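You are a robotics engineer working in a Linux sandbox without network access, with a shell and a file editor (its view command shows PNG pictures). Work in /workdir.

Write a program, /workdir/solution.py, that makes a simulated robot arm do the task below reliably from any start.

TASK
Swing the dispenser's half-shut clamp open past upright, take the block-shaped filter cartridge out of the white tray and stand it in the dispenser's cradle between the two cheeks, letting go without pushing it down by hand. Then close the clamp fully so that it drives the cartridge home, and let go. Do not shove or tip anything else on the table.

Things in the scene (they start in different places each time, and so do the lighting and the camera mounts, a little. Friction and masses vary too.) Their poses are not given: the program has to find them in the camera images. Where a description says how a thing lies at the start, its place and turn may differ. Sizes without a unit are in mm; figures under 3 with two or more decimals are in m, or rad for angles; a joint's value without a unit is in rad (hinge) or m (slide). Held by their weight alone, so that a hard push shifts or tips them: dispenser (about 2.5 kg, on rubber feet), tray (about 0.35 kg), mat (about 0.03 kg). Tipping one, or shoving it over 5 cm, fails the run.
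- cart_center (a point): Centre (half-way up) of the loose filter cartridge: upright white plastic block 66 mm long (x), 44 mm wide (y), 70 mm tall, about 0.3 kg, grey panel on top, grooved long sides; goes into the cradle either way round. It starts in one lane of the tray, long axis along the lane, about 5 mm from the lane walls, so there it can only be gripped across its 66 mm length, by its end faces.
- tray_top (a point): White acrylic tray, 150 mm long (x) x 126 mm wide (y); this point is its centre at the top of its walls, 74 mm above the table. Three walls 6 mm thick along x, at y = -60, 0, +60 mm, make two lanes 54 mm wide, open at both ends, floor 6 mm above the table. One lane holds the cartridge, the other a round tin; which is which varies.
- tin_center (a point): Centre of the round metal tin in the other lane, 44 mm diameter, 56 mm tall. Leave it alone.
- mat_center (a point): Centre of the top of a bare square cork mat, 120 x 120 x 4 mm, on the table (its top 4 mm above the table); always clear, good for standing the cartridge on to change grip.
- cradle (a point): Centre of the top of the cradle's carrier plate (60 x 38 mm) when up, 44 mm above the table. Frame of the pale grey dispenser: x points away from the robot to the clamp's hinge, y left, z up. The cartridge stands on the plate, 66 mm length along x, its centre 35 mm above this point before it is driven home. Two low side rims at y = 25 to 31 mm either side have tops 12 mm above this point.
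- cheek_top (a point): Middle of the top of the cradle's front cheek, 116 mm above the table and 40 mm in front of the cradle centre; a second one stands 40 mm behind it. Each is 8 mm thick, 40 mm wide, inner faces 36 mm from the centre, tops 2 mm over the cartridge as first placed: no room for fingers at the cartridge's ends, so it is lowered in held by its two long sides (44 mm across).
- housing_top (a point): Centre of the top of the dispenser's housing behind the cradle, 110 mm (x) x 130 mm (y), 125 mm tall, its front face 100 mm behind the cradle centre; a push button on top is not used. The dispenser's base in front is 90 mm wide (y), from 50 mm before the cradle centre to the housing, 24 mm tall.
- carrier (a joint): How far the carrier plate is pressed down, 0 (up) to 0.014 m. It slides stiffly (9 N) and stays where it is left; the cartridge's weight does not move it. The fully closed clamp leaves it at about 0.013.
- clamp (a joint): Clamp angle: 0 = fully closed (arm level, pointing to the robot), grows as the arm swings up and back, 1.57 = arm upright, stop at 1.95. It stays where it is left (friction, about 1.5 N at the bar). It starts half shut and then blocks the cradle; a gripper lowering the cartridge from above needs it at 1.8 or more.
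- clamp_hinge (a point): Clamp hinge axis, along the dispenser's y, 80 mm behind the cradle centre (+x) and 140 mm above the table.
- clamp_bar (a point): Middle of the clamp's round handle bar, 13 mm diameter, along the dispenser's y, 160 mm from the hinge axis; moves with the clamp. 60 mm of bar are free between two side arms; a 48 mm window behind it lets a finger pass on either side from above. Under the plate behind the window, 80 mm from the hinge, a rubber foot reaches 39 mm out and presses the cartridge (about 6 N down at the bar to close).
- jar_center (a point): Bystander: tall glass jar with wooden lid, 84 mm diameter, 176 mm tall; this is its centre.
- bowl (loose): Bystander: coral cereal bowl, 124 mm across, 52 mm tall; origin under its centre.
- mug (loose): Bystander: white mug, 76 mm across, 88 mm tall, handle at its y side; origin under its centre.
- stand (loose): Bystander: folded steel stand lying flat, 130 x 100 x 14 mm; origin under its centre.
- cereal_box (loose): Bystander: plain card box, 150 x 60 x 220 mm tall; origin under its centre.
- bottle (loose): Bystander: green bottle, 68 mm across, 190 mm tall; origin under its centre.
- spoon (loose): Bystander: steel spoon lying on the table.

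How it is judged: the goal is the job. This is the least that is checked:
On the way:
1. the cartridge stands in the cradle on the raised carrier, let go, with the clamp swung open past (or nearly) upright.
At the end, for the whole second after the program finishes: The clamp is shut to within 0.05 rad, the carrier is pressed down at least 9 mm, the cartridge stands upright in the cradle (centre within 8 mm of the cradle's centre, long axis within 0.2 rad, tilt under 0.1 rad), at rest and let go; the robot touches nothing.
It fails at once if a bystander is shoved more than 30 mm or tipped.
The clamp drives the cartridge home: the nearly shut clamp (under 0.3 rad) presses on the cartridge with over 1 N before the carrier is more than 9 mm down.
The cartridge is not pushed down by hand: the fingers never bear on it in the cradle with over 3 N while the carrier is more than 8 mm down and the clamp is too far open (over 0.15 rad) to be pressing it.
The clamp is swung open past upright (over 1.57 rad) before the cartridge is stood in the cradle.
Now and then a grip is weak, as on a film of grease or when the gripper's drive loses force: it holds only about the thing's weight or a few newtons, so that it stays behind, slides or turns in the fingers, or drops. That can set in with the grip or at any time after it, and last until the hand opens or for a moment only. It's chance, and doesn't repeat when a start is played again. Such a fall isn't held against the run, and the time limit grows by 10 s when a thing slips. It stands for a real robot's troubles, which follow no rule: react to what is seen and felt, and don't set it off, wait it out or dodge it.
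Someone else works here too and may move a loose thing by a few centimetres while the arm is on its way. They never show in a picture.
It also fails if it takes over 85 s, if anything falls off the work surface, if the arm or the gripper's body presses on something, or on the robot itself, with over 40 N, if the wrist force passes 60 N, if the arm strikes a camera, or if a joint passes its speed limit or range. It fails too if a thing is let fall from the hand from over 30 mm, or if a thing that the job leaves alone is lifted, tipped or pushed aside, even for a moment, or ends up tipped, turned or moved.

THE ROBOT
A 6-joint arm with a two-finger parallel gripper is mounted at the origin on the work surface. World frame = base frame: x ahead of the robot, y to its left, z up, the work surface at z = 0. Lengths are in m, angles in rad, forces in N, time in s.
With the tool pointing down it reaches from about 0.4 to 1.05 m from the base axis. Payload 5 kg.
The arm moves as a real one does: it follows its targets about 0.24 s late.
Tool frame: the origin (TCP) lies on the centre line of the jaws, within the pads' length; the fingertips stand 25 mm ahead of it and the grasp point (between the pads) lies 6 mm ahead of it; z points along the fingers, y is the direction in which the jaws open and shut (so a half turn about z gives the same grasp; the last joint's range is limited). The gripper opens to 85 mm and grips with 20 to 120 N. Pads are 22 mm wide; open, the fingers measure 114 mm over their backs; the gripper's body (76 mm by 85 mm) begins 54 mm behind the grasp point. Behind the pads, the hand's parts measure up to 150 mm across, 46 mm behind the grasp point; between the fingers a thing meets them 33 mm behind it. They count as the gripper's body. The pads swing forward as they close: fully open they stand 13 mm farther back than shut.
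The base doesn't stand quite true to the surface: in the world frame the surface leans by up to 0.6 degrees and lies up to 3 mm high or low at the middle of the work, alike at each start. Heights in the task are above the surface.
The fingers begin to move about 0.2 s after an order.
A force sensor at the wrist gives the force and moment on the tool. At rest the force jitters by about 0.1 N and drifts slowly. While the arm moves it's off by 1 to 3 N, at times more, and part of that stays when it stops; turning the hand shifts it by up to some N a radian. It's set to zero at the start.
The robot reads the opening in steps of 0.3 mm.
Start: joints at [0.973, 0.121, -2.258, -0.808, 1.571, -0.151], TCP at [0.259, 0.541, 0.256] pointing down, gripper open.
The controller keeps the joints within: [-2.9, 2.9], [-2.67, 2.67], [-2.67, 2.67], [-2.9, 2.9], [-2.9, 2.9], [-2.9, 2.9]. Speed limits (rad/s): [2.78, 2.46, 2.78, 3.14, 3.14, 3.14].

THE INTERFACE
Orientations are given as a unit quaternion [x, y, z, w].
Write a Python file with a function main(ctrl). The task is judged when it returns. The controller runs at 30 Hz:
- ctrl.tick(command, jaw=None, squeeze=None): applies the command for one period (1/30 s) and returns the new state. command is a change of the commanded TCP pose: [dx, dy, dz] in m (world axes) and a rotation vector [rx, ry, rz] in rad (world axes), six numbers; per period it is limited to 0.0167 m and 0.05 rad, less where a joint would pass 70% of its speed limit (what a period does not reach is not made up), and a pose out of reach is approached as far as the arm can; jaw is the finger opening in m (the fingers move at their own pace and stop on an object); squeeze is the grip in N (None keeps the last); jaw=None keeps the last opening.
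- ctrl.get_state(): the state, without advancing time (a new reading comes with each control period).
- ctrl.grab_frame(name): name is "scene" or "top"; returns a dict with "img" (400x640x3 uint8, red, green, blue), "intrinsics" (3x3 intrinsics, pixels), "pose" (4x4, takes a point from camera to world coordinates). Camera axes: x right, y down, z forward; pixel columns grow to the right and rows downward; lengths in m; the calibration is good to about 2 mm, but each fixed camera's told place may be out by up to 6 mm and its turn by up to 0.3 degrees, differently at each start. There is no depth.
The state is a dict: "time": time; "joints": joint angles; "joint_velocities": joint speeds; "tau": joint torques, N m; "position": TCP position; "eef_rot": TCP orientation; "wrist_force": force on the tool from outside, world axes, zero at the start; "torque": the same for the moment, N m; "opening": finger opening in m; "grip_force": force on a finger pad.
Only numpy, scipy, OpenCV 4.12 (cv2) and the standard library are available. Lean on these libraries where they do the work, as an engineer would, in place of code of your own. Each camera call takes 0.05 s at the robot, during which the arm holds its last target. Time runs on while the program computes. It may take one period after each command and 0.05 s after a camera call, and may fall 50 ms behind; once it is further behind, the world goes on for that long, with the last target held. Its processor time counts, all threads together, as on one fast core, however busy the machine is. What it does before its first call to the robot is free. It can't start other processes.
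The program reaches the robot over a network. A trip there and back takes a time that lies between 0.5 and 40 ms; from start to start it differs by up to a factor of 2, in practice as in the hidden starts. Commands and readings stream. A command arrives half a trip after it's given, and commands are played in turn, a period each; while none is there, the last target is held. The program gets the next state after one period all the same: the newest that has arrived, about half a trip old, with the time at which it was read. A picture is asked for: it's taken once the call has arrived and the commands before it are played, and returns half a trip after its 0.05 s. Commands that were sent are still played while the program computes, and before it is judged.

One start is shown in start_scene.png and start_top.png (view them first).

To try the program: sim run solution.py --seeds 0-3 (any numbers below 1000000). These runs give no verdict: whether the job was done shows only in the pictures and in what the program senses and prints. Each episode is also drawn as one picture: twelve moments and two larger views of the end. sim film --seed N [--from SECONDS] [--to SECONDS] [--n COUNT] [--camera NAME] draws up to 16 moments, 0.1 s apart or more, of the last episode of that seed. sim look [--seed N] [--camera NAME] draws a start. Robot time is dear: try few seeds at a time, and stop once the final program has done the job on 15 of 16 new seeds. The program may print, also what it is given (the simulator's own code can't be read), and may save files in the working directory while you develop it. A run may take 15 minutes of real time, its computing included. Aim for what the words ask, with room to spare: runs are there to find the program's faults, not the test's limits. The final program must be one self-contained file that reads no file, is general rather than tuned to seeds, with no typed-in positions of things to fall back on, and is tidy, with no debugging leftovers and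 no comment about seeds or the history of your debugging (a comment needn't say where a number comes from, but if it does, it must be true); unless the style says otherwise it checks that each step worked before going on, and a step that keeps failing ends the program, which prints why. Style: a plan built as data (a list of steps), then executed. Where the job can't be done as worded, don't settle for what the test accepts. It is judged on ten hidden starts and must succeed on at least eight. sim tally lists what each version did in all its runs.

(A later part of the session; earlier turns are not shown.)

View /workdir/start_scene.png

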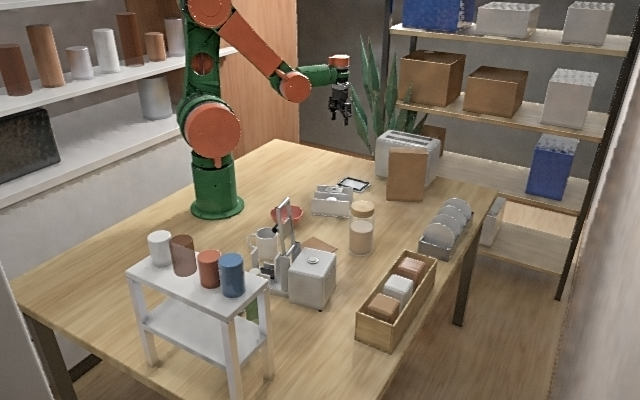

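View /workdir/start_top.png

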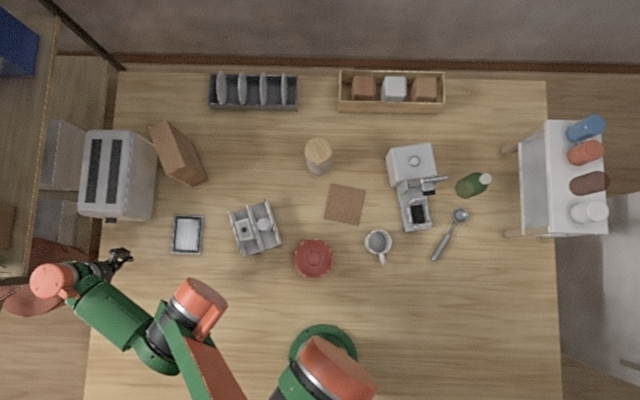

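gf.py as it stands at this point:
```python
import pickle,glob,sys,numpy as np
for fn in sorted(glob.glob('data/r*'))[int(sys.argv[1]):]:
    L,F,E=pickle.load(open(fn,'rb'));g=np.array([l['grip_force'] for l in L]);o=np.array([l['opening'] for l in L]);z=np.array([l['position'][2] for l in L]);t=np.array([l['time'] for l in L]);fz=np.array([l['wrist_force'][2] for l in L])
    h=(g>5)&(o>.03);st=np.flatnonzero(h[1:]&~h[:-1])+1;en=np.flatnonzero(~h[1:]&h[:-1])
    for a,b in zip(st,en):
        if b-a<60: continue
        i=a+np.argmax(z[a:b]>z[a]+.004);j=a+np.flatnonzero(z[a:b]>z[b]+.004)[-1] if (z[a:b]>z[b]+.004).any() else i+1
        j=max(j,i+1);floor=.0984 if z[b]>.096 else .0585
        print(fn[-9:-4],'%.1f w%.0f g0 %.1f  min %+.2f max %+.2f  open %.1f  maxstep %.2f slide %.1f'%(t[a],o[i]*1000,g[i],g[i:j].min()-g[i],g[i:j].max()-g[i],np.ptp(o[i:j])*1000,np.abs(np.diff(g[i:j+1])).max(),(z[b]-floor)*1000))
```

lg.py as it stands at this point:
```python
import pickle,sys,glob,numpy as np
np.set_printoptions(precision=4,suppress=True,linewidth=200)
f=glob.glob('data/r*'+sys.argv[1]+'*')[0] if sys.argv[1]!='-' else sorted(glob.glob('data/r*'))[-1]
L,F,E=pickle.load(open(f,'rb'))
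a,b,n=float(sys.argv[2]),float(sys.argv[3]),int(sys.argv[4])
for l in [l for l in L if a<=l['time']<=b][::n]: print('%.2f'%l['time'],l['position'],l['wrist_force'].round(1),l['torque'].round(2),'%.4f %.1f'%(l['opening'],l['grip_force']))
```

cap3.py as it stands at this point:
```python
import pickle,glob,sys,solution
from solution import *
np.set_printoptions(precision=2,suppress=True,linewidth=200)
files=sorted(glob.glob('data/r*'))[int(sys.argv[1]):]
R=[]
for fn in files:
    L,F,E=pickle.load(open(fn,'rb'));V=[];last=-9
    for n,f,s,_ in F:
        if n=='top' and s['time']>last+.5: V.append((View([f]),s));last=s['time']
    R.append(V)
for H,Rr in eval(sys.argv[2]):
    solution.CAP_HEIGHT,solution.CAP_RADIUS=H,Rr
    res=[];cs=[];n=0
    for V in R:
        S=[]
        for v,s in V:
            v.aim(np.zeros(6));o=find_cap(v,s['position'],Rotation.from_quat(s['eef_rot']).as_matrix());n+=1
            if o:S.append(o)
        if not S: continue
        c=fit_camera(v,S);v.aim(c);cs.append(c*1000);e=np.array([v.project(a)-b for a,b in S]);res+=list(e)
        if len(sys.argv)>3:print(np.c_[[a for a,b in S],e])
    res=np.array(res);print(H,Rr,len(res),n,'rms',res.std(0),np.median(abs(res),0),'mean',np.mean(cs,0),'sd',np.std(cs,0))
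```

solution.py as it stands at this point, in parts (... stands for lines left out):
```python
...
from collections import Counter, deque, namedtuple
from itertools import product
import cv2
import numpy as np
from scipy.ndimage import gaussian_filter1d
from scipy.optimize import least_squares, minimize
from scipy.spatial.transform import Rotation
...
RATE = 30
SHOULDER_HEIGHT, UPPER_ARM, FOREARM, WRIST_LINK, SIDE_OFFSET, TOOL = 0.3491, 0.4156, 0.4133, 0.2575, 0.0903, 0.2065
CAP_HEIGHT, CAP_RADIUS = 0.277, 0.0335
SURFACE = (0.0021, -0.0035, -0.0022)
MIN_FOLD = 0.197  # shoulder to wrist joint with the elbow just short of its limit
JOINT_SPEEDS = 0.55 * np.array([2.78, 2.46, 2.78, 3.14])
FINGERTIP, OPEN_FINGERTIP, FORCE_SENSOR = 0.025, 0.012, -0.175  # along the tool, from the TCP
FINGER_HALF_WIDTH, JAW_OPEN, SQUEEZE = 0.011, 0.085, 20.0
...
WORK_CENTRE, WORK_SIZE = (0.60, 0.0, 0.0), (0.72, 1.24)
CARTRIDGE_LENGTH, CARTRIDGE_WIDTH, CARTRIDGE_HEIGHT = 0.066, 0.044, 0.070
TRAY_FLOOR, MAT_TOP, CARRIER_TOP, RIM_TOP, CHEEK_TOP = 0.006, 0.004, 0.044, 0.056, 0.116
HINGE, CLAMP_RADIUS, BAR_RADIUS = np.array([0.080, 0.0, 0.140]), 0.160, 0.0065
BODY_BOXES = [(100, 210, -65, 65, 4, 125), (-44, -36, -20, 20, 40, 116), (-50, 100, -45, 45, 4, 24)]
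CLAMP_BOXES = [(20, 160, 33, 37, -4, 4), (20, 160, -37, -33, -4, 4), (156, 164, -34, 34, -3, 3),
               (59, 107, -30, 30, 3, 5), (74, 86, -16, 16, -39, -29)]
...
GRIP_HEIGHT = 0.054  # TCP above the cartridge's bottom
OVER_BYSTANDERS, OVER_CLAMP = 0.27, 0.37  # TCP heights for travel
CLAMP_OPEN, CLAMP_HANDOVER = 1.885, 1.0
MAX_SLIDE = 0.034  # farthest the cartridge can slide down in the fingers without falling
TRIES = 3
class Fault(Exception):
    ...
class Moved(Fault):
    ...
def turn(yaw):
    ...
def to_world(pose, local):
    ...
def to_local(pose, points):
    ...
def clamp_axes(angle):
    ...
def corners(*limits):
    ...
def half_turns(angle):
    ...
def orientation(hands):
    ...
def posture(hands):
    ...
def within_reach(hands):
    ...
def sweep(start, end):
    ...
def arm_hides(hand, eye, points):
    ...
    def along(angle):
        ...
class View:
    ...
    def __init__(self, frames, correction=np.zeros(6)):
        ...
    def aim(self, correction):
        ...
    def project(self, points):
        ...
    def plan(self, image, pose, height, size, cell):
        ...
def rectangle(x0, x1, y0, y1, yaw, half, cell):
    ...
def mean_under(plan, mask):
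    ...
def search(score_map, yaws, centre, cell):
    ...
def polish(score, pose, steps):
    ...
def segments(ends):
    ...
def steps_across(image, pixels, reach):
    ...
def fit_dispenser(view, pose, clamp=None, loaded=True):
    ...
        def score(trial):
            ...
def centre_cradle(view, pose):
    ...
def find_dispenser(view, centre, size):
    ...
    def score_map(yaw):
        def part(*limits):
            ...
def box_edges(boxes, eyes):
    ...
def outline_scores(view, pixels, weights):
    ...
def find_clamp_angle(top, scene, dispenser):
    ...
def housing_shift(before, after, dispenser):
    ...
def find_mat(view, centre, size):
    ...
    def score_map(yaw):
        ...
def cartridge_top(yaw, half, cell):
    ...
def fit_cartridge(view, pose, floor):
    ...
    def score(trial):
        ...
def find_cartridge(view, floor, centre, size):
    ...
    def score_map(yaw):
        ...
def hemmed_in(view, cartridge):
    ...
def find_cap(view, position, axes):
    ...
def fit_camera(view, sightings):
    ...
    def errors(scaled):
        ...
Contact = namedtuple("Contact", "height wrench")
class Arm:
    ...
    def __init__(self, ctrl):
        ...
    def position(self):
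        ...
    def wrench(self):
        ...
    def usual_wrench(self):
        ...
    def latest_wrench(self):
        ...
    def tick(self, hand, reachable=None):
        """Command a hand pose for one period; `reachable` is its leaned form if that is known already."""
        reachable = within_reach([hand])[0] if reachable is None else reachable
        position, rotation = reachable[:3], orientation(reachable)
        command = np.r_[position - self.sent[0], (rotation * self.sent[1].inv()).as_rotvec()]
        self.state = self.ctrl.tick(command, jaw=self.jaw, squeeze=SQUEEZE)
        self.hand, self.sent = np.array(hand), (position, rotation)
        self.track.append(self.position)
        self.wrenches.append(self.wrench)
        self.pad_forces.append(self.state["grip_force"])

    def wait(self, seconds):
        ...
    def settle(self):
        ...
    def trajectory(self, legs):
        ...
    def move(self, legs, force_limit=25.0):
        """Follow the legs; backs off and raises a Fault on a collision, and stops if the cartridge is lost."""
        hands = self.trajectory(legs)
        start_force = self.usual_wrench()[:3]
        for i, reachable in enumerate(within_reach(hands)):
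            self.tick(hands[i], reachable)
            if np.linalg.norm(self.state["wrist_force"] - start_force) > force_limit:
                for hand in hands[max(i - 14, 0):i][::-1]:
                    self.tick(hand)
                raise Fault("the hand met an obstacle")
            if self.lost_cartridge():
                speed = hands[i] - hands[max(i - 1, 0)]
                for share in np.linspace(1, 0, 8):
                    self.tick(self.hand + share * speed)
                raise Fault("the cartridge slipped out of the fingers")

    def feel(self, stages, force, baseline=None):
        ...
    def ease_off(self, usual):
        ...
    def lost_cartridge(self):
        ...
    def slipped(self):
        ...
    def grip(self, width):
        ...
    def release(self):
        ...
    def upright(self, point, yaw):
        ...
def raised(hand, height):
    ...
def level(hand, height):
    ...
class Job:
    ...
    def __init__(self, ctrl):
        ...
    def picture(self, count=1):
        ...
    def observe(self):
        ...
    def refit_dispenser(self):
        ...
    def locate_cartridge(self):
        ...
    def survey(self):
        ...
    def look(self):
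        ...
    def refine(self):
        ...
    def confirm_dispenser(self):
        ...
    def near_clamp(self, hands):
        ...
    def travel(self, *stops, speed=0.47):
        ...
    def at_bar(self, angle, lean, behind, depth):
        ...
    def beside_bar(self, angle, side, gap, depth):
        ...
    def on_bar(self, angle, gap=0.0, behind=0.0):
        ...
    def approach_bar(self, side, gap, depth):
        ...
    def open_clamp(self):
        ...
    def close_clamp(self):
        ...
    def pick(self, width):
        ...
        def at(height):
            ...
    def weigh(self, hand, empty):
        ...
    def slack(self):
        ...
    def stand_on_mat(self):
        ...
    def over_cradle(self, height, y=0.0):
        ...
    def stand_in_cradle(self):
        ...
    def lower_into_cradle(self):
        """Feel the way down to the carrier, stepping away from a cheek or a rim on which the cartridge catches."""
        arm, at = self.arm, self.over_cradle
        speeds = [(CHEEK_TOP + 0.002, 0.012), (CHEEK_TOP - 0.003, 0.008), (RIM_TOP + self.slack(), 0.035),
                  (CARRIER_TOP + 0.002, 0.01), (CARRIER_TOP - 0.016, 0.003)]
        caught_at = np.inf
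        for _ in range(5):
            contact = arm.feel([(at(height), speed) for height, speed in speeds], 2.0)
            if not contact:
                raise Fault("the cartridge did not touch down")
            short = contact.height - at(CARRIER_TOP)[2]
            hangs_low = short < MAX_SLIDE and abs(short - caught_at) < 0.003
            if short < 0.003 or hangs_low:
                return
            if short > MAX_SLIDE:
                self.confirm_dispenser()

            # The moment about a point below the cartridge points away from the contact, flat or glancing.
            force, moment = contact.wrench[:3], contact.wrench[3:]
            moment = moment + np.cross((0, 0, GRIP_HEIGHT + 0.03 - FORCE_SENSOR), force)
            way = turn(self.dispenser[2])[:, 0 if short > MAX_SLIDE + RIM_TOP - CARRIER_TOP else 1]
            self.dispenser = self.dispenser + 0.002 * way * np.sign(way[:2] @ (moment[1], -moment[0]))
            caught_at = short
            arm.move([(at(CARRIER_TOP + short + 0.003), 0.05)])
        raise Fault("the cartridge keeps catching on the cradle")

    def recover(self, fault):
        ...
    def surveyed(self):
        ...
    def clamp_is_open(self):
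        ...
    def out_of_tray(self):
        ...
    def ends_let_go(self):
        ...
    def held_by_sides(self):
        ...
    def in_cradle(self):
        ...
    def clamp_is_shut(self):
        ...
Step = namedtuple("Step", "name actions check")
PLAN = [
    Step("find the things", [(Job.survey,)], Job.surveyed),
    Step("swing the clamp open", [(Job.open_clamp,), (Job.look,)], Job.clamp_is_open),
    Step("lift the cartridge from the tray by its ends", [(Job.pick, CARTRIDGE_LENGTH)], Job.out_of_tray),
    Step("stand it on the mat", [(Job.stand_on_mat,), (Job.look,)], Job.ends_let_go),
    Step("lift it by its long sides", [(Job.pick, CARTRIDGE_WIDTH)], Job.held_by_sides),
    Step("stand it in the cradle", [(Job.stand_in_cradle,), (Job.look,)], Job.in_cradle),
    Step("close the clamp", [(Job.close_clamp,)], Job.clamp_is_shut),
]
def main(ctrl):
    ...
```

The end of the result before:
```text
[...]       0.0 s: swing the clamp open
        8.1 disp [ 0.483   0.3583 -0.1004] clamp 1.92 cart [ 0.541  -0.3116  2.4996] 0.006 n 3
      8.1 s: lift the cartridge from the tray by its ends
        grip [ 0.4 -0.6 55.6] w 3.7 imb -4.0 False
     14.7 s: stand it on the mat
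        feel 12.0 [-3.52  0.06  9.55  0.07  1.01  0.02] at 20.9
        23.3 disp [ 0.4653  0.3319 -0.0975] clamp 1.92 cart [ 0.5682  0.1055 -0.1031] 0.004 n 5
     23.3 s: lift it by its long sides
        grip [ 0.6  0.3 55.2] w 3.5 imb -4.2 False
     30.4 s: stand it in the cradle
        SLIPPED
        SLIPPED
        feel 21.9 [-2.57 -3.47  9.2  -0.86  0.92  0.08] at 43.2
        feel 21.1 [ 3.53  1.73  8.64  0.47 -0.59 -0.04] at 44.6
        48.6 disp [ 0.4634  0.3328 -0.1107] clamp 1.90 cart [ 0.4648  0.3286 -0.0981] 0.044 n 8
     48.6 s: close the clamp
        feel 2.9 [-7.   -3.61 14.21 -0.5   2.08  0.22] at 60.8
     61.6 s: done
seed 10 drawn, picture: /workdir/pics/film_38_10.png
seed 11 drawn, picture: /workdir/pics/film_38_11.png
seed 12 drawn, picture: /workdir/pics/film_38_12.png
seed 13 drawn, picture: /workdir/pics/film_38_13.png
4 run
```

```bash
cd /workdir; python3 - <<'E'
import pickle,glob,numpy as np
from solution import *
np.set_printoptions(precision=4,suppress=True,linewidth=200)
L,F,E=pickle.load(open(glob.glob('data/r*_2522*')[0],'rb'))
for l in [l for l in L if 11<l['time']][::3]: print('%.2f'%l['time'],l['position'],Rotation.from_quat(l['eef_rot']).apply([0,0,-1]).round(3),l['joints'][1:4].round(3),l['wrist_force'].round(1),l['torque'].round(2),'%.4f %.1f'%(l['opening'],l['grip_force']))
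E
sim film --seed 11 --from 13 --to 17 --n 4 --camera scene
```

```text
11.03 [0.4298 0.0969 0.2303] [0.021 0.001 1.   ] [-0.225 -2.652 -0.835] [0.1 2.7 1. ] [0.01 0.02 0.  ] 0.0850 0.0
11.13 [0.4299 0.1007 0.2074] [0.048 0.002 0.999] [-0.139 -2.653 -0.896] [-0.   1.6  0.3] [ 0.01 -0.03  0.  ] 0.0850 0.0
11.23 [0.4301 0.1023 0.1807] [0.074 0.003 0.997] [-0.033 -2.656 -0.978] [0.1 0.8 0.3] [ 0.01 -0.07 -0.  ] 0.0850 0.0
11.33 [0.428  0.1028 0.1533] [0.099 0.004 0.995] [ 0.074 -2.659 -1.062] [ 0.3  2.1 -0.3] [ 0.   -0.07  0.  ] 0.0850 0.0
11.43 [0.4258 0.1029 0.1309] [0.116 0.005 0.993] [ 0.167 -2.66  -1.139] [-1.5  1.1 -0.3] [-0.01 -0.09 -0.  ] 0.0850 0.0
11.53 [0.4245 0.103  0.1155] [0.124 0.005 0.992] [ 0.236 -2.66  -1.201] [-0.1  1.4 -1.1] [-0.01 -0.09  0.  ] 0.0850 0.0
11.63 [0.4238 0.103  0.1064] [0.127 0.005 0.992] [ 0.278 -2.661 -1.241] [0.6 1.5 0. ] [-0.   -0.09  0.  ] 0.0850 0.0
11.73 [0.424  0.103  0.1031] [0.125 0.005 0.992] [ 0.297 -2.661 -1.262] [ 0.3  1.2 -0.5] [-0.   -0.08  0.01] 0.0850 0.0
11.83 [0.4258 0.1031 0.1045] [0.117 0.005 0.993] [ 0.299 -2.661 -1.272] [0.8 1.1 0.4] [-0.   -0.08  0.  ] 0.0850 0.0
11.93 [0.4271 0.1031 0.1059] [0.112 0.004 0.994] [ 0.298 -2.661 -1.276] [0.  1.4 0.1] [ 0.01 -0.08  0.01] 0.0850 0.0
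12.03 [0.4274 0.1031 0.1062] [0.11  0.004 0.994] [ 0.299 -2.661 -1.278] [0.  1.3 0.3] [ 0.   -0.08  0.01] 0.0850 0.0
12.27 [0.4264 0.1031 0.1041] [0.115 0.005 0.993] [ 0.304 -2.661 -1.279] [0.2 1.4 0.2] [-0.   -0.09  0.01] 0.0850 0.0
12.37 [0.4262 0.1031 0.1036] [0.115 0.005 0.993] [ 0.306 -2.661 -1.281] [0.2 1.  0.3] [ 0.   -0.08  0.01] 0.0850 0.0
12.47 [0.4263 0.1031 0.1032] [0.114 0.005 0.993] [ 0.309 -2.661 -1.285] [0.4 1.  0.1] [-0.   -0.08  0.  ] 0.0850 0.0
12.57 [0.4266 0.1031 0.1023] [0.112 0.004 0.994] [ 0.316 -2.661 -1.293] [-0.   1.1  0.1] [ 0.   -0.08  0.  ] 0.0850 0.0
12.67 [0.4266 0.1031 0.1002] [0.112 0.004 0.994] [ 0.327 -2.661 -1.306] [-0.3  1.  -0.5] [-0.   -0.08  0.  ] 0.0850 0.0
12.77 [0.4262 0.1031 0.0976] [0.113 0.004 0.994] [ 0.34  -2.661 -1.317] [ 0.4  1.2 -0.2] [-0.   -0.08  0.  ] 0.0850 0.0
12.87 [0.4259 0.1031 0.0957] [0.113 0.005 0.994] [ 0.348 -2.661 -1.325] [0.3 1.2 0.1] [ 0.   -0.08  0.01] 0.0850 0.0
12.97 [0.4263 0.1031 0.0954] [0.111 0.004 0.994] [ 0.352 -2.661 -1.33 ] [ 0.3  1.4 -0.1] [-0.01 -0.08  0.  ] 0.0850 0.0
13.07 [0.4268 0.1031 0.0957] [0.109 0.004 0.994] [ 0.353 -2.661 -1.335] [-0.1  1.3  0.2] [-0.01 -0.08  0.01] 0.0850 0.0
13.17 [0.4271 0.1031 0.0956] [0.107 0.004 0.994] [ 0.356 -2.661 -1.338] [0.2 1.2 0.5] [-0.   -0.08  0.  ] 0.0850 0.0
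13.27 [0.4271 0.1031 0.095 ] [0.107 0.004 0.994] [ 0.359 -2.661 -1.342] [0.  1.1 0.3] [-0.   -0.07  0.  ] 0.0850 0.0
13.37 [0.4269 0.1031 0.0942] [0.108 0.004 0.994] [ 0.363 -2.661 -1.345] [ 0.1  1.4 -0.1] [ 0.   -0.07 -0.  ] 0.0850 0.0
13.47 [0.4268 0.1031 0.0935] [0.108 0.004 0.994] [ 0.366 -2.661 -1.348] [-0.1  1.5  0.1] [-0.   -0.07  0.01] 0.0850 0.0
13.57 [0.4268 0.1031 0.093 ] [0.107 0.004 0.994] [ 0.369 -2.661 -1.351] [0.  1.3 0.3] [-0.   -0.08  0.  ] 0.0850 0.0
13.67 [0.4268 0.1031 0.0926] [0.107 0.004 0.994] [ 0.372 -2.661 -1.355] [-0.   1.3  0.2] [-0.   -0.08  0.  ] 0.0850 0.0
13.77 [0.4267 0.1031 0.092 ] [0.107 0.004 0.994] [ 0.375 -2.661 -1.358] [0.1 1.4 0.1] [-0.01 -0.07  0.  ] 0.0850 0.0
13.87 [0.4267 0.1031 0.0915] [0.107 0.004 0.994] [ 0.378 -2.661 -1.361] [0.  1.3 0.3] [-0.   -0.07  0.  ] 0.0850 0.0
13.97 [0.4267 0.1031 0.091 ] [0.106 0.004 0.994] [ 0.381 -2.661 -1.365] [ 0.5  1.7 -0.1] [-0.   -0.08 -0.  ] 0.0850 0.0
14.07 [0.4267 0.1031 0.0905] [0.106 0.004 0.994] [ 0.384 -2.661 -1.368] [-0.2  1.2  0.5] [-0.01 -0.08  0.02] 0.0850 0.0
14.17 [0.4267 0.1031 0.09  ] [0.106 0.004 0.994] [ 0.387 -2.661 -1.371] [-0.2  1.2  0.1] [-0.02 -0.08  0.  ] 0.0850 0.0
14.27 [0.4267 0.1031 0.0895] [0.105 0.004 0.994] [ 0.39  -2.661 -1.375] [0.2 1.4 0.1] [ 0.   -0.07  0.  ] 0.0850 0.0
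14.37 [0.4267 0.1031 0.0889] [0.105 0.004 0.994] [ 0.392 -2.661 -1.378] [ 0.2  1.2 -0. ] [ 0.   -0.06  0.01] 0.0850 0.0
14.47 [0.4267 0.1031 0.0885] [0.105 0.004 0.994] [ 0.395 -2.661 -1.381] [-0.3  1.3  0.3] [-0.01 -0.08  0.01] 0.0850 0.0
14.57 [0.4267 0.103  0.088 ] [0.104 0.004 0.995] [ 0.398 -2.661 -1.384] [0.3 1.1 0.4] [-0.   -0.08  0.01] 0.0850 0.0
14.67 [0.4267 0.103  0.0875] [0.104 0.004 0.995] [ 0.401 -2.661 -1.387] [0.2 1.2 0.3] [ 0.   -0.07  0.01] 0.0850 0.0
14.77 [0.4267 0.103  0.087 ] [0.104 0.004 0.995] [ 0.404 -2.661 -1.391] [0.1 1.3 0.3] [-0.   -0.07  0.01] 0.0850 0.0
14.87 [0.4267 0.103  0.0865] [0.103 0.004 0.995] [ 0.407 -2.661 -1.394] [0.1 1.7 0.1] [-0.   -0.07  0.01] 0.0850 0.0
14.97 [0.4267 0.103  0.086 ] [0.103 0.004 0.995] [ 0.411 -2.661 -1.398] [0.5 1.3 0.5] [-0.01 -0.08  0.01] 0.0850 0.0
15.07 [0.4267 0.103  0.0855] [0.102 0.004 0.995] [ 0.414 -2.661 -1.401] [0.2 1.4 0.2] [-0.   -0.07  0.  ] 0.0850 0.0
15.17 [0.4267 0.103  0.085 ] [0.102 0.004 0.995] [ 0.417 -2.661 -1.405] [-0.   1.1  0.2] [ 0.   -0.06  0.01] 0.0850 0.0
15.27 [0.4272 0.103  0.0846] [0.099 0.004 0.995] [ 0.422 -2.661 -1.414] [-0.2  1.5  0.3] [ 0.   -0.07 -0.  ] 0.0850 0.0
15.37 [0.428  0.1031 0.083 ] [0.093 0.004 0.996] [ 0.437 -2.661 -1.434] [-0.2  1.3  0.4] [-0.   -0.07  0.  ] 0.0850 0.0
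15.47 [0.4282 0.1031 0.0788] [0.087 0.004 0.996] [ 0.466 -2.661 -1.469] [-0.1  0.8  0.2] [-0.   -0.07 -0.  ] 0.0850 0.0
15.57 [0.4276 0.103  0.0725] [0.082 0.004 0.997] [ 0.506 -2.661 -1.514] [0.  1.4 0.1] [-0.01 -0.06  0.  ] 0.0850 0.0
15.67 [0.4263 0.103  0.0659] [0.079 0.003 0.997] [ 0.545 -2.661 -1.557] [0.1 1.6 0.5] [-0.   -0.05  0.  ] 0.0850 0.0
15.77 [0.4251 0.103  0.0609] [0.077 0.003 0.997] [ 0.574 -2.661 -1.588] [-0.1  0.7 -0. ] [-0.   -0.05 -0.  ] 0.0850 0.0
15.87 [0.4249 0.103  0.0592] [0.073 0.003 0.997] [ 0.588 -2.661 -1.605] [-0.   1.1 -0.1] [-0.01 -0.04  0.01] 0.0850 0.0
15.97 [0.4264 0.103  0.0606] [0.066 0.003 0.998] [ 0.589 -2.661 -1.613] [ 0.3  1.  -0. ] [-0.   -0.05 -0.  ] 0.0850 0.0
16.07 [0.4275 0.103  0.062 ] [0.062 0.003 0.998] [ 0.588 -2.661 -1.617] [0.3 1.1 0.3] [-0.   -0.04  0.  ] 0.0850 0.0
16.17 [0.4279 0.103  0.0624] [0.06  0.003 0.998] [ 0.588 -2.661 -1.618] [ 0.1  1.2 -0. ] [-0.01 -0.04 -0.  ] 0.0774 0.0
16.27 [0.4281 0.1031 0.0626] [0.059 0.003 0.998] [ 0.588 -2.661 -1.62 ] [-6.9  0.4 18.9] [-0.17  1.07 -0.01] 0.0671 17.5
16.37 [0.4282 0.1031 0.0626] [0.058 0.003 0.998] [ 0.589 -2.661 -1.621] [-4.7  1.4 20.3] [-0.06  0.75 -0.01] 0.0667 20.8
16.47 [0.4282 0.1031 0.0626] [0.058 0.003 0.998] [ 0.589 -2.661 -1.621] [-6.   1.6 20.3] [-0.05  0.98 -0.01] 0.0667 20.7
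16.57 [0.4281 0.1031 0.0626] [0.06  0.003 0.998] [ 0.587 -2.661 -1.617] [ 8.9  1.7 25.5] [-0.06 -2.1   0.03] 0.0667 22.0
16.67 [0.4273 0.103  0.0631] [0.066 0.003 0.998] [ 0.577 -2.661 -1.601] [1.1 1.3 1.7] [-0.04 -0.45  0.01] 0.0667 21.7
16.77 [0.4283 0.1031 0.0648] [0.063 0.003 0.998] [ 0.572 -2.661 -1.599] [-0.2  1.4 -2.7] [ 0.01 -0.07  0.01] 0.0667 23.1
16.87 [0.4283 0.1031 0.064 ] [0.061 0.003 0.998] [ 0.578 -2.661 -1.608] [ 0.7  1.6 -1.8] [-0.   -0.11  0.01] 0.0667 23.1
16.97 [0.4275 0.103  0.0626] [0.064 0.003 0.998] [ 0.581 -2.661 -1.607] [ 3.5  3.1 55. ] [ 0.07 -1.56  0.03] 0.0667 35.2
17.07 [0.4264 0.103  0.0632] [0.073 0.003 0.997] [ 0.566 -2.661 -1.583] [2.1 0.8 5.6] [-0.08 -0.77  0.01] 0.0667 25.7
picture: /workdir/pics/part_1_11.png
```

```bash
cd /workdir; python3 - <<'E'
s=open('solution.py').read()
def rep(a,b):
    global s
    assert s.count(a)==1,(a,s.count(a)); s=s.replace(a,b)
def between(a,b,new):
    global s
    i=s.index(a);j=s.index(b,i);s=s[:i]+new+s[j:]
between("        position, rotation = reachable[:3]","        self.track.append",'''        shift, spin = reachable[:3] - self.sent[0], (orientation(reachable) * self.sent[1].inv()).as_rotvec()
        shift *= MAX_SHIFT / max(np.linalg.norm(shift), MAX_SHIFT)
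        spin *= MAX_SPIN / max(np.linalg.norm(spin), MAX_SPIN)
        self.state = self.ctrl.tick(np.r_[shift, spin], jaw=self.jaw, squeeze=SQUEEZE)
        self.hand, self.sent = np.array(hand), (self.sent[0] + shift, Rotation.from_rotvec(spin) * self.sent[1])
''')
rep("RATE = 30\n","RATE, MAX_SHIFT, MAX_SPIN, LAG_PERIODS = 30, 0.0165, 0.049, 8\n")
rep('''            if np.linalg.norm(self.state["wrist_force"] - start_force) > force_limit:
                for hand in hands[max(i - 14, 0):i][::-1]:
                    self.tick(hand)''','''            if i > 1.5 * LAG_PERIODS and np.linalg.norm(self.wrench[:3] - start_force) > force_limit:
                for _ in range(2 * LAG_PERIODS):
                    self.tick(hands[max(i - 2 * LAG_PERIODS, 0)])''')
rep('''            hangs_low = short < MAX_SLIDE and abs(short - caught_at) < 0.003
            if short < 0.003 or hangs_low:
''','''            force, moment = contact.wrench[:3], contact.wrench[3:]
            _, sideways, up = force @ turn(self.dispenser[2])
            carrier_yields = 6 < up < 13 and abs(sideways) < 0.8 * up
            if short < 0.003 or (short < self.slack() and (carrier_yields or abs(short - caught_at) < 0.003)):
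''')
rep('''            force, moment = contact.wrench[:3], contact.wrench[3:]
            moment =''','''            moment =''')
open('solution.py','w').write(s)
E
cat solution.py rec.py > dev.py; sim run dev.py --seeds 11,14-20 > o.txt; grep -v "s: " o.txt | cut -c1-170; grep -E "s: (done)|^seed.*(ran|stop)" o.txt
```

```text
seed 11: ran (59.73 s, 1.34 s of it while the program computed)
  peaks (forces smoothed over 0.04 s; joint_speed as a share of its limit): {'wrist_N': 26.06, 'joint_speed': 0.54}
  printed:
    data/r1799224319015_8431.pkl
        0.0 disp [ 0.4224 -0.3298 -0.2366] clamp 1.51 cart [ 0.4267  0.1023 -0.141 ] 0.006 n 1
        9.0 disp [ 0.4214 -0.3304 -0.2407] clamp 1.86 cart [ 0.4257  0.1024 -0.1358] 0.006 n 3
        grip [-0.6  1.6 56.3] w 2.6 imb 2.6 False
        feel 13.7 [ 0.93  1.21  8.04  0.24  0.06 -0.03] at 23.1
        25.5 disp [ 0.4227 -0.3307 -0.2384] clamp 1.87 cart [ 0.5789 -0.1065  2.8798] 0.004 n 5
        grip [ 0.5  0.3 55.2] w 2.8 imb 2.7 False
        feel 16.3 [-3.14  4.06  8.76  0.84  0.58  0.02] at 42.2
        45.5 disp [ 0.4229 -0.3313 -0.2333] clamp 1.86 cart [ 0.4229 -0.3314  2.9042] 0.044 n 8
        feel 2.5 [-6.78  3.73 14.86  0.86  2.13 -0.12] at 57.6
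seed 14: ran (56.98 s, 1.3 s of it while the program computed)
  peaks (forces smoothed over 0.04 s; joint_speed as a share of its limit): {'wrist_N': 16.6, 'joint_speed': 0.51}
  printed:
    data/r1799224319023_8433.pkl
        0.0 disp [0.4587 0.2586 0.1962] clamp 1.50 cart [ 0.4808 -0.2098  0.1948] 0.006 n 1
        7.5 disp [0.4587 0.2596 0.1937] clamp 1.84 cart [ 0.4786 -0.2112  0.1972] 0.006 n 3
        grip [ 0.2  0.8 55.7] w 3.5 imb -2.4 False
        feel 12.0 [-2.42 -0.3   8.03 -0.14  0.67 -0.01] at 20.5
        22.9 disp [0.4586 0.2595 0.1959] clamp 1.86 cart [0.6032 0.1092 0.1698] 0.004 n 5
        grip [ 0.7  0.3 55.2] w 3.2 imb -0.7 False
        feel 16.3 [-4.49 -2.59  9.11 -0.56  0.98 -0.  ] at 39.5
        42.8 disp [0.4569 0.2601 0.185 ] clamp 1.86 cart [0.4593 0.2602 0.1973] 0.044 n 8
        feel 2.9 [-7.01 -2.57 15.29 -0.65  2.17  0.06] at 54.9
seed 15: ran (58.28 s, 1.31 s of it while the program computed)
  peaks (forces smoothed over 0.04 s; joint_speed as a share of its limit): {'wrist_N': 16.07, 'joint_speed': 0.61}
  printed:
    data/r1799224319017_8434.pkl
        0.0 disp [ 0.4455 -0.2661 -0.2281] clamp 1.48 cart [ 0.6085  0.298  -0.0183] 0.006 n 1
        8.8 disp [ 0.4455 -0.2672 -0.231 ] clamp 1.87 cart [0.6081 0.2973 0.0032] 0.006 n 3
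        grip [-0.4  0.7 55.6] w 3.1 imb 3.0 False
        feel 12.0 [-3.67  0.1  11.55  0.01  0.74 -0.  ] at 21.5
        23.9 disp [ 0.4466 -0.2666 -0.2351] clamp 1.85 cart [0.4612 0.1202 2.898 ] 0.004 n 5
        grip [ 0.5  0.5 55.1] w 2.9 imb 1.3 False
        feel 16.3 [-4.37  3.74  9.19  0.85  0.86 -0.  ] at 41.0
        44.3 disp [ 0.4453 -0.2665 -0.228 ] clamp 1.84 cart [ 0.4454 -0.2651  2.9062] 0.044 n 8
        feel 3.0 [-5.04  4.88 15.9   1.09  1.83 -0.2 ] at 56.2
seed 16: ran (56.32 s, 1.32 s of it while the program computed)
  printed:
    data/r1799224319075_8430.pkl
        0.0 disp [ 0.5021  0.2354 -0.0648] clamp 1.51 cart [ 0.5645 -0.2878  2.9939] 0.006 n 1
        7.7 disp [ 0.5038  0.2374 -0.0586] clamp 1.90 cart [ 0.5668 -0.2869  2.9927] 0.006 n 3
        grip [ 0.1 -0.7 55.6] w 3.0 imb 0.4 False
        feel 12.0 [-4.46  0.21 13.12  0.15  1.12  0.  ] at 20.8
        23.3 disp [ 0.5234  0.2343 -0.0604] clamp 1.89 cart [ 0.472   0.0619 -0.0467] 0.004 n 5
        grip [ 0.6  0.3 55.1] w 2.9 imb -0.7 False
        feel 19.9 [-4.39 -2.25  8.59 -0.58  1.1  -0.  ] at 39.0
        SLIPPED
        42.2 disp [ 0.5216  0.2359 -0.0778] clamp 1.88 cart [ 0.5247  0.2353 -0.0657] 0.044 n 8
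        feel 3.0 [-7.07 -1.61 14.33 -0.18  2.09  0.1 ] at 54.2
seed 17: ran (59.34 s, 1.3 s of it while the program computed)
  peaks (forces smoothed over 0.04 s; joint_speed as a share of its limit): {'wrist_N': 18.07, 'joint_speed': 0.54}
  printed:
    data/r1799224379681_13722.pkl
        0.0 disp [ 0.4386 -0.351  -0.0674] clamp 1.12 cart [0.4349 0.1588 2.8535] 0.006 n 0
        10.0 disp [ 0.445  -0.3594 -0.0821] clamp 1.88 cart [0.441  0.1525 2.8402] 0.006 n 2
        grip [ 0.7 -0.8 55.7] w 2.9 imb -2.3 False
        feel 12.0 [-3.5   0.27 10.76  0.16  0.58  0.02] at 22.9
        25.2 disp [ 0.4452 -0.3587 -0.0829] clamp 1.88 cart [ 0.5126 -0.077  -0.0816] 0.004 n 4
        grip [ 0.6  0.2 55.2] w 2.7 imb -1.0 False
        feel 16.3 [-3.25  3.88  8.88  0.88  0.67  0.  ] at 42.0
        45.3 disp [ 0.4438 -0.3594 -0.0623] clamp 1.87 cart [ 0.4451 -0.3583 -0.0714] 0.044 n 7
        feel 3.4 [-5.48  3.57 14.56  0.74  1.87 -0.19] at 57.3
seed 18: ran (65.84 s, 1.53 s of it while the program computed)
  printed:
    data/r1799224379692_13725.pkl
        0.0 disp [ 0.4559  0.2862 -0.1993] clamp 0.64 cart [ 0.6231 -0.1334  0.4714] 0.006 n 1
        9.6 disp [ 0.4591  0.2852 -0.1933] clamp 1.89 cart [ 0.6251 -0.1355  0.4617] 0.006 n 3
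        grip [ 0.3  0.7 55.7] w 1.7 imb -3.2 False
        feel 12.0 [-2.59  0.73  8.78  0.15  0.64 -0.02] at 21.8
        24.1 disp [ 0.459   0.284  -0.1937] clamp 1.86 cart [0.5413 0.0652 2.9696] 0.004 n 5
        grip [ 0.5  0.4 55.1] w 1.8 imb -0.1 False
             the dispenser has been moved
        37.4 disp [ 0.4893  0.2998 -0.1879] clamp 1.86 cart [0.5418 0.0656 2.9669] 0.004 n 8
        feel 16.3 [-4.59 -2.82  8.86 -0.7   0.97  0.01] at 47.5
        51.6 disp [ 0.4886  0.3014 -0.2004] clamp 1.86 cart [0.4891 0.3002 2.9674] 0.044 n 9
        feel 3.0 [-7.14 -1.65 15.23 -0.08  2.27  0.16] at 63.7
seed 19: ran (69.63 s, 1.62 s of it while the program computed)
  peaks (forces smoothed over 0.04 s; joint_speed as a share of its limit): {'wrist_N': 14.58, 'joint_speed': 0.51}
  printed:
    data/r1799224384663_14001.pkl
        0.0 disp [ 0.537   0.2333 -0.2034] clamp 1.34 cart [ 0.4009 -0.3381  2.9738] 0.006 n 1
        7.9 disp [ 0.5385  0.2316 -0.2041] clamp 1.85 cart [ 0.3987 -0.3422  2.9705] 0.006 n 3
        grip [ 0.1  0.6 55.7] w 1.2 imb -19.3 False
        feel 14.4 [ 1.89 -0.65  4.72 -0.12 -0.16  0.01] at 15.3
             the cartridge was gripped off its middle
        17.7 disp [ 0.5382  0.2303 -0.2059] clamp 1.88 cart [ 0.398  -0.3438  2.9721] 0.006 n 5
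        grip [ 0.1  0.7 55.7] w 2.1 imb -2.8 False
        feel 12.0 [-3.38  0.87 10.34  0.19  0.94 -0.01] at 30.0
        32.4 disp [ 0.5382  0.2305 -0.2066] clamp 1.81 cart [ 0.5578 -0.0552  2.9319] 0.004 n 7
        grip [ 0.5  0.4 55.1] w 1.9 imb -2.3 False
        SLIPPED
        SLIPPED
        feel 20.9 [-3.87 -2.52  9.48 -0.64  1.12  0.02] at 52.5
        SLIPPED
        55.7 disp [ 0.537   0.2294 -0.2076] clamp 1.88 cart [0.5391 0.2295 2.9294] 0.044 n 10
        feel 3.1 [-7.33 -0.97 13.43  0.02  2.17  0.13] at 67.5
seed 20: ran (63.47 s, 1.57 s of it while the program computed)
  printed:
    data/r1799224387538_14436.pkl
        0.0 disp [0.4909 0.2986 0.0318] clamp 0.91 cart [ 0.422  -0.206   0.1491] 0.006 n 1
             the dispenser has been moved
        5.5 disp [0.4702 0.3144 0.0281] clamp 0.82 cart [ 0.4196 -0.2047  0.1496] 0.006 n 3
        14.2 disp [0.4686 0.3168 0.0297] clamp 1.88 cart [ 0.4196 -0.2045  0.1548] 0.006 n 5
        grip [ 0.3  0.7 55.7] w 2.4 imb -1.0 False
        feel 12.0 [-1.42  0.78  8.36  0.07  0.46 -0.02] at 26.9
        29.2 disp [0.4689 0.318  0.0334] clamp 1.87 cart [ 0.4836 -0.0565  0.0177] 0.004 n 7
        grip [ 0.6  0.2 55.1] w 2.6 imb 1.1 False
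        feel 16.3 [-3.8  -2.99  8.95 -0.73  0.91 -0.  ] at 46.2
        49.5 disp [0.4677 0.317  0.0253] clamp 1.88 cart [0.4709 0.3176 0.0359] 0.044 n 10
        feel 3.3 [-7.35 -2.31 15.12 -0.46  2.35  0.11] at 61.4
seed 11 drawn, picture: /workdir/pics/film_46_11.png
seed 14 drawn, picture: /workdir/pics/film_46_14.png
seed 15 drawn, picture: /workdir/pics/film_46_15.png
seed 16 drawn, picture: /workdir/pics/film_46_16.png
seed 17 drawn, picture: /workdir/pics/film_46_17.png
seed 18 drawn, picture: /workdir/pics/film_46_18.png
seed 19 drawn, picture: /workdir/pics/film_46_19.png
seed 20 drawn, picture: /workdir/pics/film_46_20.png
8 run
seed 11: ran (59.73 s, 1.34 s of it while the program computed)
     58.4 s: done
seed 14: ran (56.98 s, 1.3 s of it while the program computed)
     55.7 s: done
seed 15: ran (58.28 s, 1.31 s of it while the program computed)
     57.0 s: done
seed 16: ran (56.32 s, 1.32 s of it while the program computed)
     55.0 s: done
seed 17: ran (59.34 s, 1.3 s of it while the program computed)
     58.0 s: done
seed 18: ran (65.84 s, 1.53 s of it while the program computed)
     64.5 s: done
seed 19: ran (69.63 s, 1.62 s of it while the program computed)
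     68.3 s: done
seed 20: ran (63.47 s, 1.57 s of it while the program computed)
     62.2 s: done
```

```bash
cd /workdir; grep upsets o.txt; python3 gf.py -8; python3 lg.py 14001 13.4 15.2 2; echo; python3 lg.py 8430 36.5 39.3 3;  python3 lg.py 14436 2.4 4.2 3; python3 cap3.py -20 "[(h,r) for h in (.275,.277,.279) for r in (.033,.0335)]"
```

View /workdir/pics/film_46_18.png

```text
  peaks (forces smoothed over 0.04 s; joint_speed as a share of its limit): {'wrist_N': 14.87, 'joint_speed': 0.55}; upsets: ['dispenser was moved 20 mm at 17.0 s']
  peaks (forces smoothed over 0.04 s; joint_speed as a share of its limit): {'wrist_N': 16.22, 'joint_speed': 0.5}; upsets: ['dispenser was moved 35 mm at 34.5 s']
  peaks (forces smoothed over 0.04 s; joint_speed as a share of its limit): {'wrist_N': 16.18, 'joint_speed': 0.54}; upsets: ['dispenser was moved 26 mm at 2.7 s']
_8431 16.3 w67 g0 23.0  min -0.04 max +0.02  open 0.0  maxstep 0.01 slide 5.2
_8431 31.8 w44 g0 21.5  min -0.03 max +0.00  open 0.0  maxstep 0.01 slide 3.8
_8434 14.9 w66 g0 23.2  min -0.04 max +0.03  open 0.0  maxstep 0.02 slide 2.8
_8434 30.4 w44 g0 22.0  min -0.06 max +0.00  open 0.0  maxstep 0.01 slide 3.6
_8433 13.7 w66 g0 23.2  min -0.01 max +0.06  open 0.0  maxstep 0.01 slide 2.3
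_8433 29.2 w44 g0 22.6  min -0.05 max +0.00  open 0.0  maxstep 0.01 slide 2.4
_8430 13.9 w66 g0 23.2  min -0.06 max +0.00  open 0.0  maxstep 0.02 slide 2.8
_8430 29.7 w44 g0 23.2  min -0.01 max +0.02  open 0.0  maxstep 0.01 slide 5.8
13722 16.2 w66 g0 23.3  min -0.06 max +0.00  open 0.0  maxstep 0.02 slide 3.2
13722 31.6 w44 g0 22.7  min -0.05 max +0.00  open 0.0  maxstep 0.01 slide 3.7
13725 15.3 w66 g0 22.8  min -0.01 max +0.05  open 0.0  maxstep 0.01 slide 2.7
13725 30.5 w44 g0 21.6  min -0.02 max +0.01  open 0.0  maxstep 0.01 slide 2.2
14001 23.3 w66 g0 22.9  min -0.01 max +0.05  open 0.0  maxstep 0.01 slide 2.8
14001 38.7 w44 g0 23.1  min -2.42 max +2.27  open 0.0  maxstep 4.67 slide 6.4
14436 20.5 w66 g0 23.0  min -0.01 max +0.05  open 0.0  maxstep 0.02 slide 3.3
14436 35.5 w44 g0 22.5  min -0.01 max +0.01  open 0.0  maxstep 0.01 slide 2.2
13.43 [ 0.3982 -0.3432  0.0771] [-0.7 -0.5  0.8] [ 0.01  0.   -0.  ] 0.0850 0.0
13.49 [ 0.3979 -0.3429  0.0726] [ 0.  -0.8  0.4] [ 0.  0. -0.] 0.0850 0.0
13.56 [ 0.3975 -0.3423  0.0681] [-0.5 -1.4 -0.1] [ 0.01 -0.01 -0.01] 0.0850 0.0
13.62 [ 0.3971 -0.3419  0.0646] [-0.5 -0.7 -0.4] [ 0.   -0.01 -0.  ] 0.0850 0.0
13.69 [ 0.397  -0.3418  0.0624] [-0.  -0.4 -0.2] [ 0.01 -0.01 -0.01] 0.0850 0.0
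13.76 [ 0.3972 -0.342   0.0617] [-0.3 -0.5 -0.4] [ 0.01 -0.01 -0.01] 0.0850 0.0
13.82 [ 0.3975 -0.3424  0.062 ] [-0.3 -0.8 -0.3] [ 0.01  0.01 -0.  ] 0.0850 0.0
13.89 [ 0.3978 -0.3427  0.0625] [-0.4 -0.4 -0.3] [ 0.01  0.   -0.  ] 0.0850 0.0
13.96 [ 0.398  -0.343   0.0627] [-0.2 -0.5 -0. ] [ 0.01 -0.01  0.  ] 0.0850 0.0
14.03 [ 0.398  -0.3431  0.0629] [-0.5 -0.8  0. ] [0. 0. 0.] 0.0850 0.0
14.09 [ 0.3981 -0.3431  0.063 ] [-0.1 -0.5 -0.2] [ 0.01 -0.    0.  ] 0.0774 0.0
14.16 [ 0.3982 -0.3432  0.063 ] [-0.1 -0.3 -0. ] [-0.   -0.01 -0.01] 0.0681 0.0
14.22 [ 0.3982 -0.3433  0.0631] [-1.   0.7  2.8] [ 0.3   0.31 -0.01] 0.0657 22.0
14.29 [ 0.3983 -0.3434  0.0631] [-2.5  3.4 15.2] [ 0.78  0.84 -0.03] 0.0657 23.5
14.36 [ 0.3983 -0.3434  0.0631] [-2.2  2.6 14.1] [ 0.7   0.79 -0.04] 0.0657 23.3
14.43 [ 0.3983 -0.3434  0.0631] [-2.1  2.5 12.3] [ 0.65  0.7  -0.03] 0.0657 23.2
14.49 [ 0.3982 -0.3433  0.0631] [ 0.4 -1.1  1.5] [-0.11 -0.1  -0.  ] 0.0657 21.9
14.56 [ 0.3981 -0.3432  0.0635] [-0.4 -0.4 -3.1] [ 0.  0. -0.] 0.0657 22.9
14.62 [ 0.3982 -0.3433  0.0651] [-0.2 -0.2 -2.9] [-0.01  0.01  0.  ] 0.0657 22.9
14.69 [ 0.3983 -0.3434  0.0677] [-0.3 -0.4 -2.7] [ 0.01 -0.   -0.01] 0.0657 22.9
14.76 [ 0.3983 -0.3435  0.0705] [-0.9 -0.6 -2.4] [ 0.02  0.06 -0.  ] 0.0657 22.8
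14.82 [ 0.3985 -0.3436  0.0731] [-0.7 -0.7 -1.7] [ 0.02 -0.   -0.  ] 0.0657 22.8
14.89 [ 0.3986 -0.3438  0.0747] [-0.5 -0.3 -1.7] [-0.    0.02  0.01] 0.0657 22.8
14.96 [ 0.3985 -0.3437  0.0751] [-0.1 -0.5 -1.8] [-0.01 -0.   -0.  ] 0.0657 22.8
15.03 [ 0.3984 -0.3435  0.0748] [ 0.1 -1.2  0.5] [-0.1   0.02  0.01] 0.0657 23.1
15.09 [ 0.3983 -0.3434  0.0745] [ 0.6 -1.9  1.2] [-0.14 -0.01  0.02] 0.0657 23.2
15.16 [ 0.3979 -0.3429  0.0741] [ 1.1 -1.   2. ] [-0.14 -0.15 -0.  ] 0.0657 23.6

36.52 [0.5245 0.2349 0.1455] [-1.5  0.9 -3.3] [ 0.02  0.04 -0.04] 0.0438 23.2
36.62 [0.5245 0.2349 0.1421] [-1.5  1.4 -3.8] [ 0.03  0.05 -0.04] 0.0438 23.2
36.72 [0.5245 0.2349 0.1386] [-1.4  0.6 -3.1] [ 0.03  0.05 -0.04] 0.0438 23.2
36.82 [0.5244 0.2349 0.135 ] [-1.3  0.7 -3.4] [ 0.03  0.05 -0.04] 0.0438 23.2
36.92 [0.5242 0.2348 0.1314] [-1.5  0.4 -3.7] [ 0.03  0.05 -0.03] 0.0438 23.2
37.02 [0.524  0.2348 0.1278] [-1.4  0.7 -3.2] [ 0.03  0.05 -0.04] 0.0438 23.2
37.12 [0.5237 0.2347 0.1241] [-0.7  0.7 -3.3] [ 0.03  0.05 -0.04] 0.0438 23.2
37.22 [0.5234 0.2346 0.1206] [-1.5  1.  -3.1] [ 0.03  0.06 -0.04] 0.0438 23.2
37.32 [0.5236 0.2347 0.1178] [-1.1  0.5 -3.5] [ 0.03  0.05 -0.05] 0.0438 23.2
37.42 [0.524  0.2348 0.1161] [-1.   0.8 -3.2] [ 0.03  0.05 -0.04] 0.0438 23.2
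37.52 [0.5243 0.2349 0.1152] [-1.2  0.8 -3.3] [ 0.02  0.05 -0.04] 0.0438 23.2
37.62 [0.5245 0.2349 0.1145] [-1.3  0.7 -3.2] [ 0.04  0.05 -0.03] 0.0438 23.2
37.72 [0.5246 0.2349 0.1136] [-1.2  0.7 -2.7] [ 0.02  0.05 -0.04] 0.0438 23.2
37.82 [0.5246 0.2349 0.1124] [-1.   0.7 -3.5] [ 0.03  0.05 -0.04] 0.0438 23.2
37.92 [0.5245 0.2349 0.1112] [-1.4  0.3 -3.3] [ 0.01  0.06 -0.04] 0.0438 23.2
38.02 [0.5245 0.2349 0.1101] [-1.1  0.5 -3.3] [ 0.02  0.06 -0.04] 0.0438 23.2
38.12 [0.5245 0.2349 0.1091] [-0.9  0.7 -3. ] [ 0.03  0.05 -0.03] 0.0438 23.2
38.22 [0.5245 0.2349 0.1081] [-1.6  0.8 -3.4] [ 0.04  0.06 -0.03] 0.0438 23.2
38.32 [0.5245 0.2349 0.1071] [-1.4  0.6 -3.2] [ 0.02  0.05 -0.03] 0.0438 23.2
38.42 [0.5245 0.2349 0.1061] [-1.6  0.5 -3.1] [ 0.03  0.06 -0.03] 0.0438 23.2
38.52 [0.5245 0.2349 0.1051] [-1.4  0.4 -3.2] [ 0.02  0.05 -0.03] 0.0438 23.2
38.62 [0.5245 0.2349 0.1041] [-1.1  0.6 -3. ] [ 0.03  0.05 -0.03] 0.0438 23.2
38.72 [0.5245 0.2349 0.1031] [-1.4  0.6 -3.3] [ 0.03  0.06 -0.04] 0.0438 23.2
38.82 [0.5246 0.2349 0.1024] [-5.7 -1.7  5.4] [-0.55  1.15 -0.04] 0.0438 24.3
38.92 [0.5243 0.2349 0.1023] [-1.9  0.7 -4.3] [ 0.04  0.13 -0.03] 0.0438 23.3
39.02 [0.5247 0.235  0.1037] [-1.   0.8 -2.9] [ 0.02  0.04 -0.04] 0.0438 23.3
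39.12 [0.5249 0.235  0.1041] [-1.3  0.4 -3.5] [ 0.03  0.06 -0.04] 0.0438 23.3
39.22 [0.525  0.235  0.1043] [-1.4  1.   0.2] [ 0.04  0.04 -0.03] 0.0471 0.0
2.42 [0.4113 0.3148 0.3412] [ 2.  -0.4  0.5] [-0.05 -0.02  0.04] 0.0000 0.0
2.52 [0.4147 0.3053 0.3216] [ 1.6 -0.8 -0.1] [-0.04 -0.02  0.03] 0.0000 0.0
2.62 [0.416  0.3007 0.3012] [ 1.5 -0.4  0.1] [-0.03 -0.02  0.03] 0.0000 0.0
2.72 [0.4159 0.2986 0.2832] [2.1 0.3 0.4] [-0.02 -0.01  0.03] 0.0000 0.0
2.82 [0.4155 0.2976 0.2705] [1.9 0.5 0.1] [-0.01 -0.01  0.04] 0.0000 0.0
2.92 [0.4154 0.2972 0.2644] [ 2.1 -0.2 -0.2] [-0.02 -0.02  0.03] 0.0000 0.0
3.02 [0.4158 0.2973 0.2634] [ 1.5 -0.5  0. ] [-0.   -0.02  0.05] 0.0000 0.0
3.23 [0.4161 0.2971 0.2634] [ 1.5 -0.5  0.4] [-0.01 -0.02  0.04] 0.0000 0.0
3.33 [0.4158 0.2968 0.2622] [ 1.8 -0.3  0.4] [-0.01 -0.01  0.04] 0.0000 0.0
3.42 [0.4156 0.2967 0.2611] [ 1.4 -0.5  0.3] [-0.01 -0.01  0.04] 0.0083 0.0
3.52 [0.4155 0.2966 0.2606] [ 1.8 -0.6 -0. ] [-0.01 -0.02  0.04] 0.0216 0.0
3.62 [0.4155 0.2966 0.2605] [ 2.  -0.5  0.1] [-0.01 -0.02  0.04] 0.0219 0.0
3.73 [0.4153 0.2965 0.2604] [ 2.4 -0.4  0.3] [-0.01 -0.02  0.04] 0.0219 0.0
3.83 [0.4138 0.2957 0.2603] [ 1.7 -0.8 -0.3] [-0.01 -0.02  0.04] 0.0219 0.0
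3.92 [0.4133 0.2955 0.2664] [ 2.6 -0.5 -0.3] [-0.   -0.02  0.04] 0.0219 0.0
4.03 [0.4142 0.2957 0.28  ] [ 2.4  0.2 -1.1] [ 0.01 -0.01  0.04] 0.0219 0.0
4.12 [0.4158 0.2939 0.2982] [ 1.8 -0.4 -1.1] [ 0.03 -0.01  0.03] 0.0219 0.0
0.275 0.033 183 194 rms [0.18 0.18] [0.12 0.11] mean [-0.56 -1.15 -2.22  0.27 -0.83  0.06] sd [2.27 2.3  2.58 2.42 1.52 2.45]
0.275 0.0335 186 194 rms [0.17 0.15] [0.1 0.1] mean [-0.42 -0.94 -0.96 -0.06 -0.86  0.14] sd [2.45 2.19 2.59 1.96 1.39 2.87]
0.277 0.033 186 194 rms [0.17 0.18] [0.12 0.12] mean [-0.44 -1.21 -0.17  0.33 -0.77  0.13] sd [2.27 2.25 2.66 2.27 1.51 2.64]
0.277 0.0335 190 194 rms [0.18 0.18] [0.13 0.11] mean [-0.45 -1.18  1.14  0.16 -1.    0.44] sd [2.21 2.22 2.59 2.1  1.6  2.69]
0.279 0.033 190 194 rms [0.18 0.17] [0.12 0.12] mean [-0.36 -1.33  2.05  0.44 -0.73  0.2 ] sd [2.3  2.3  2.6  2.29 1.51 2.71]
0.279 0.0335 188 194 rms [0.19 0.16] [0.12 0.1 ] mean [-0.35 -0.92  3.22 -0.11 -0.92  0.29] sd [2.16 2.11 2.48 2.15 1.74 2.88]
```

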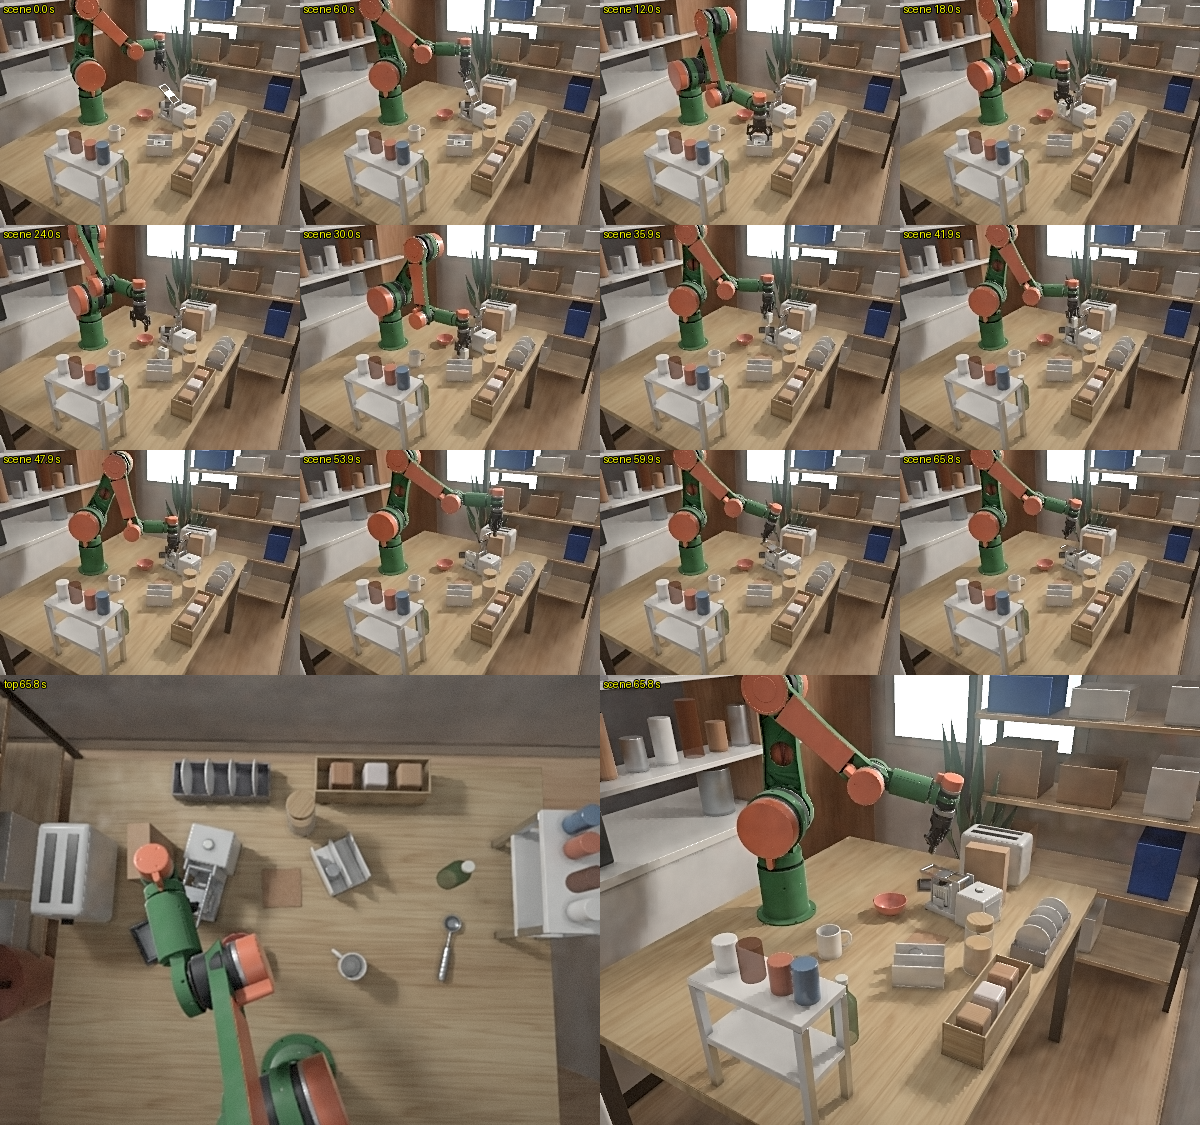

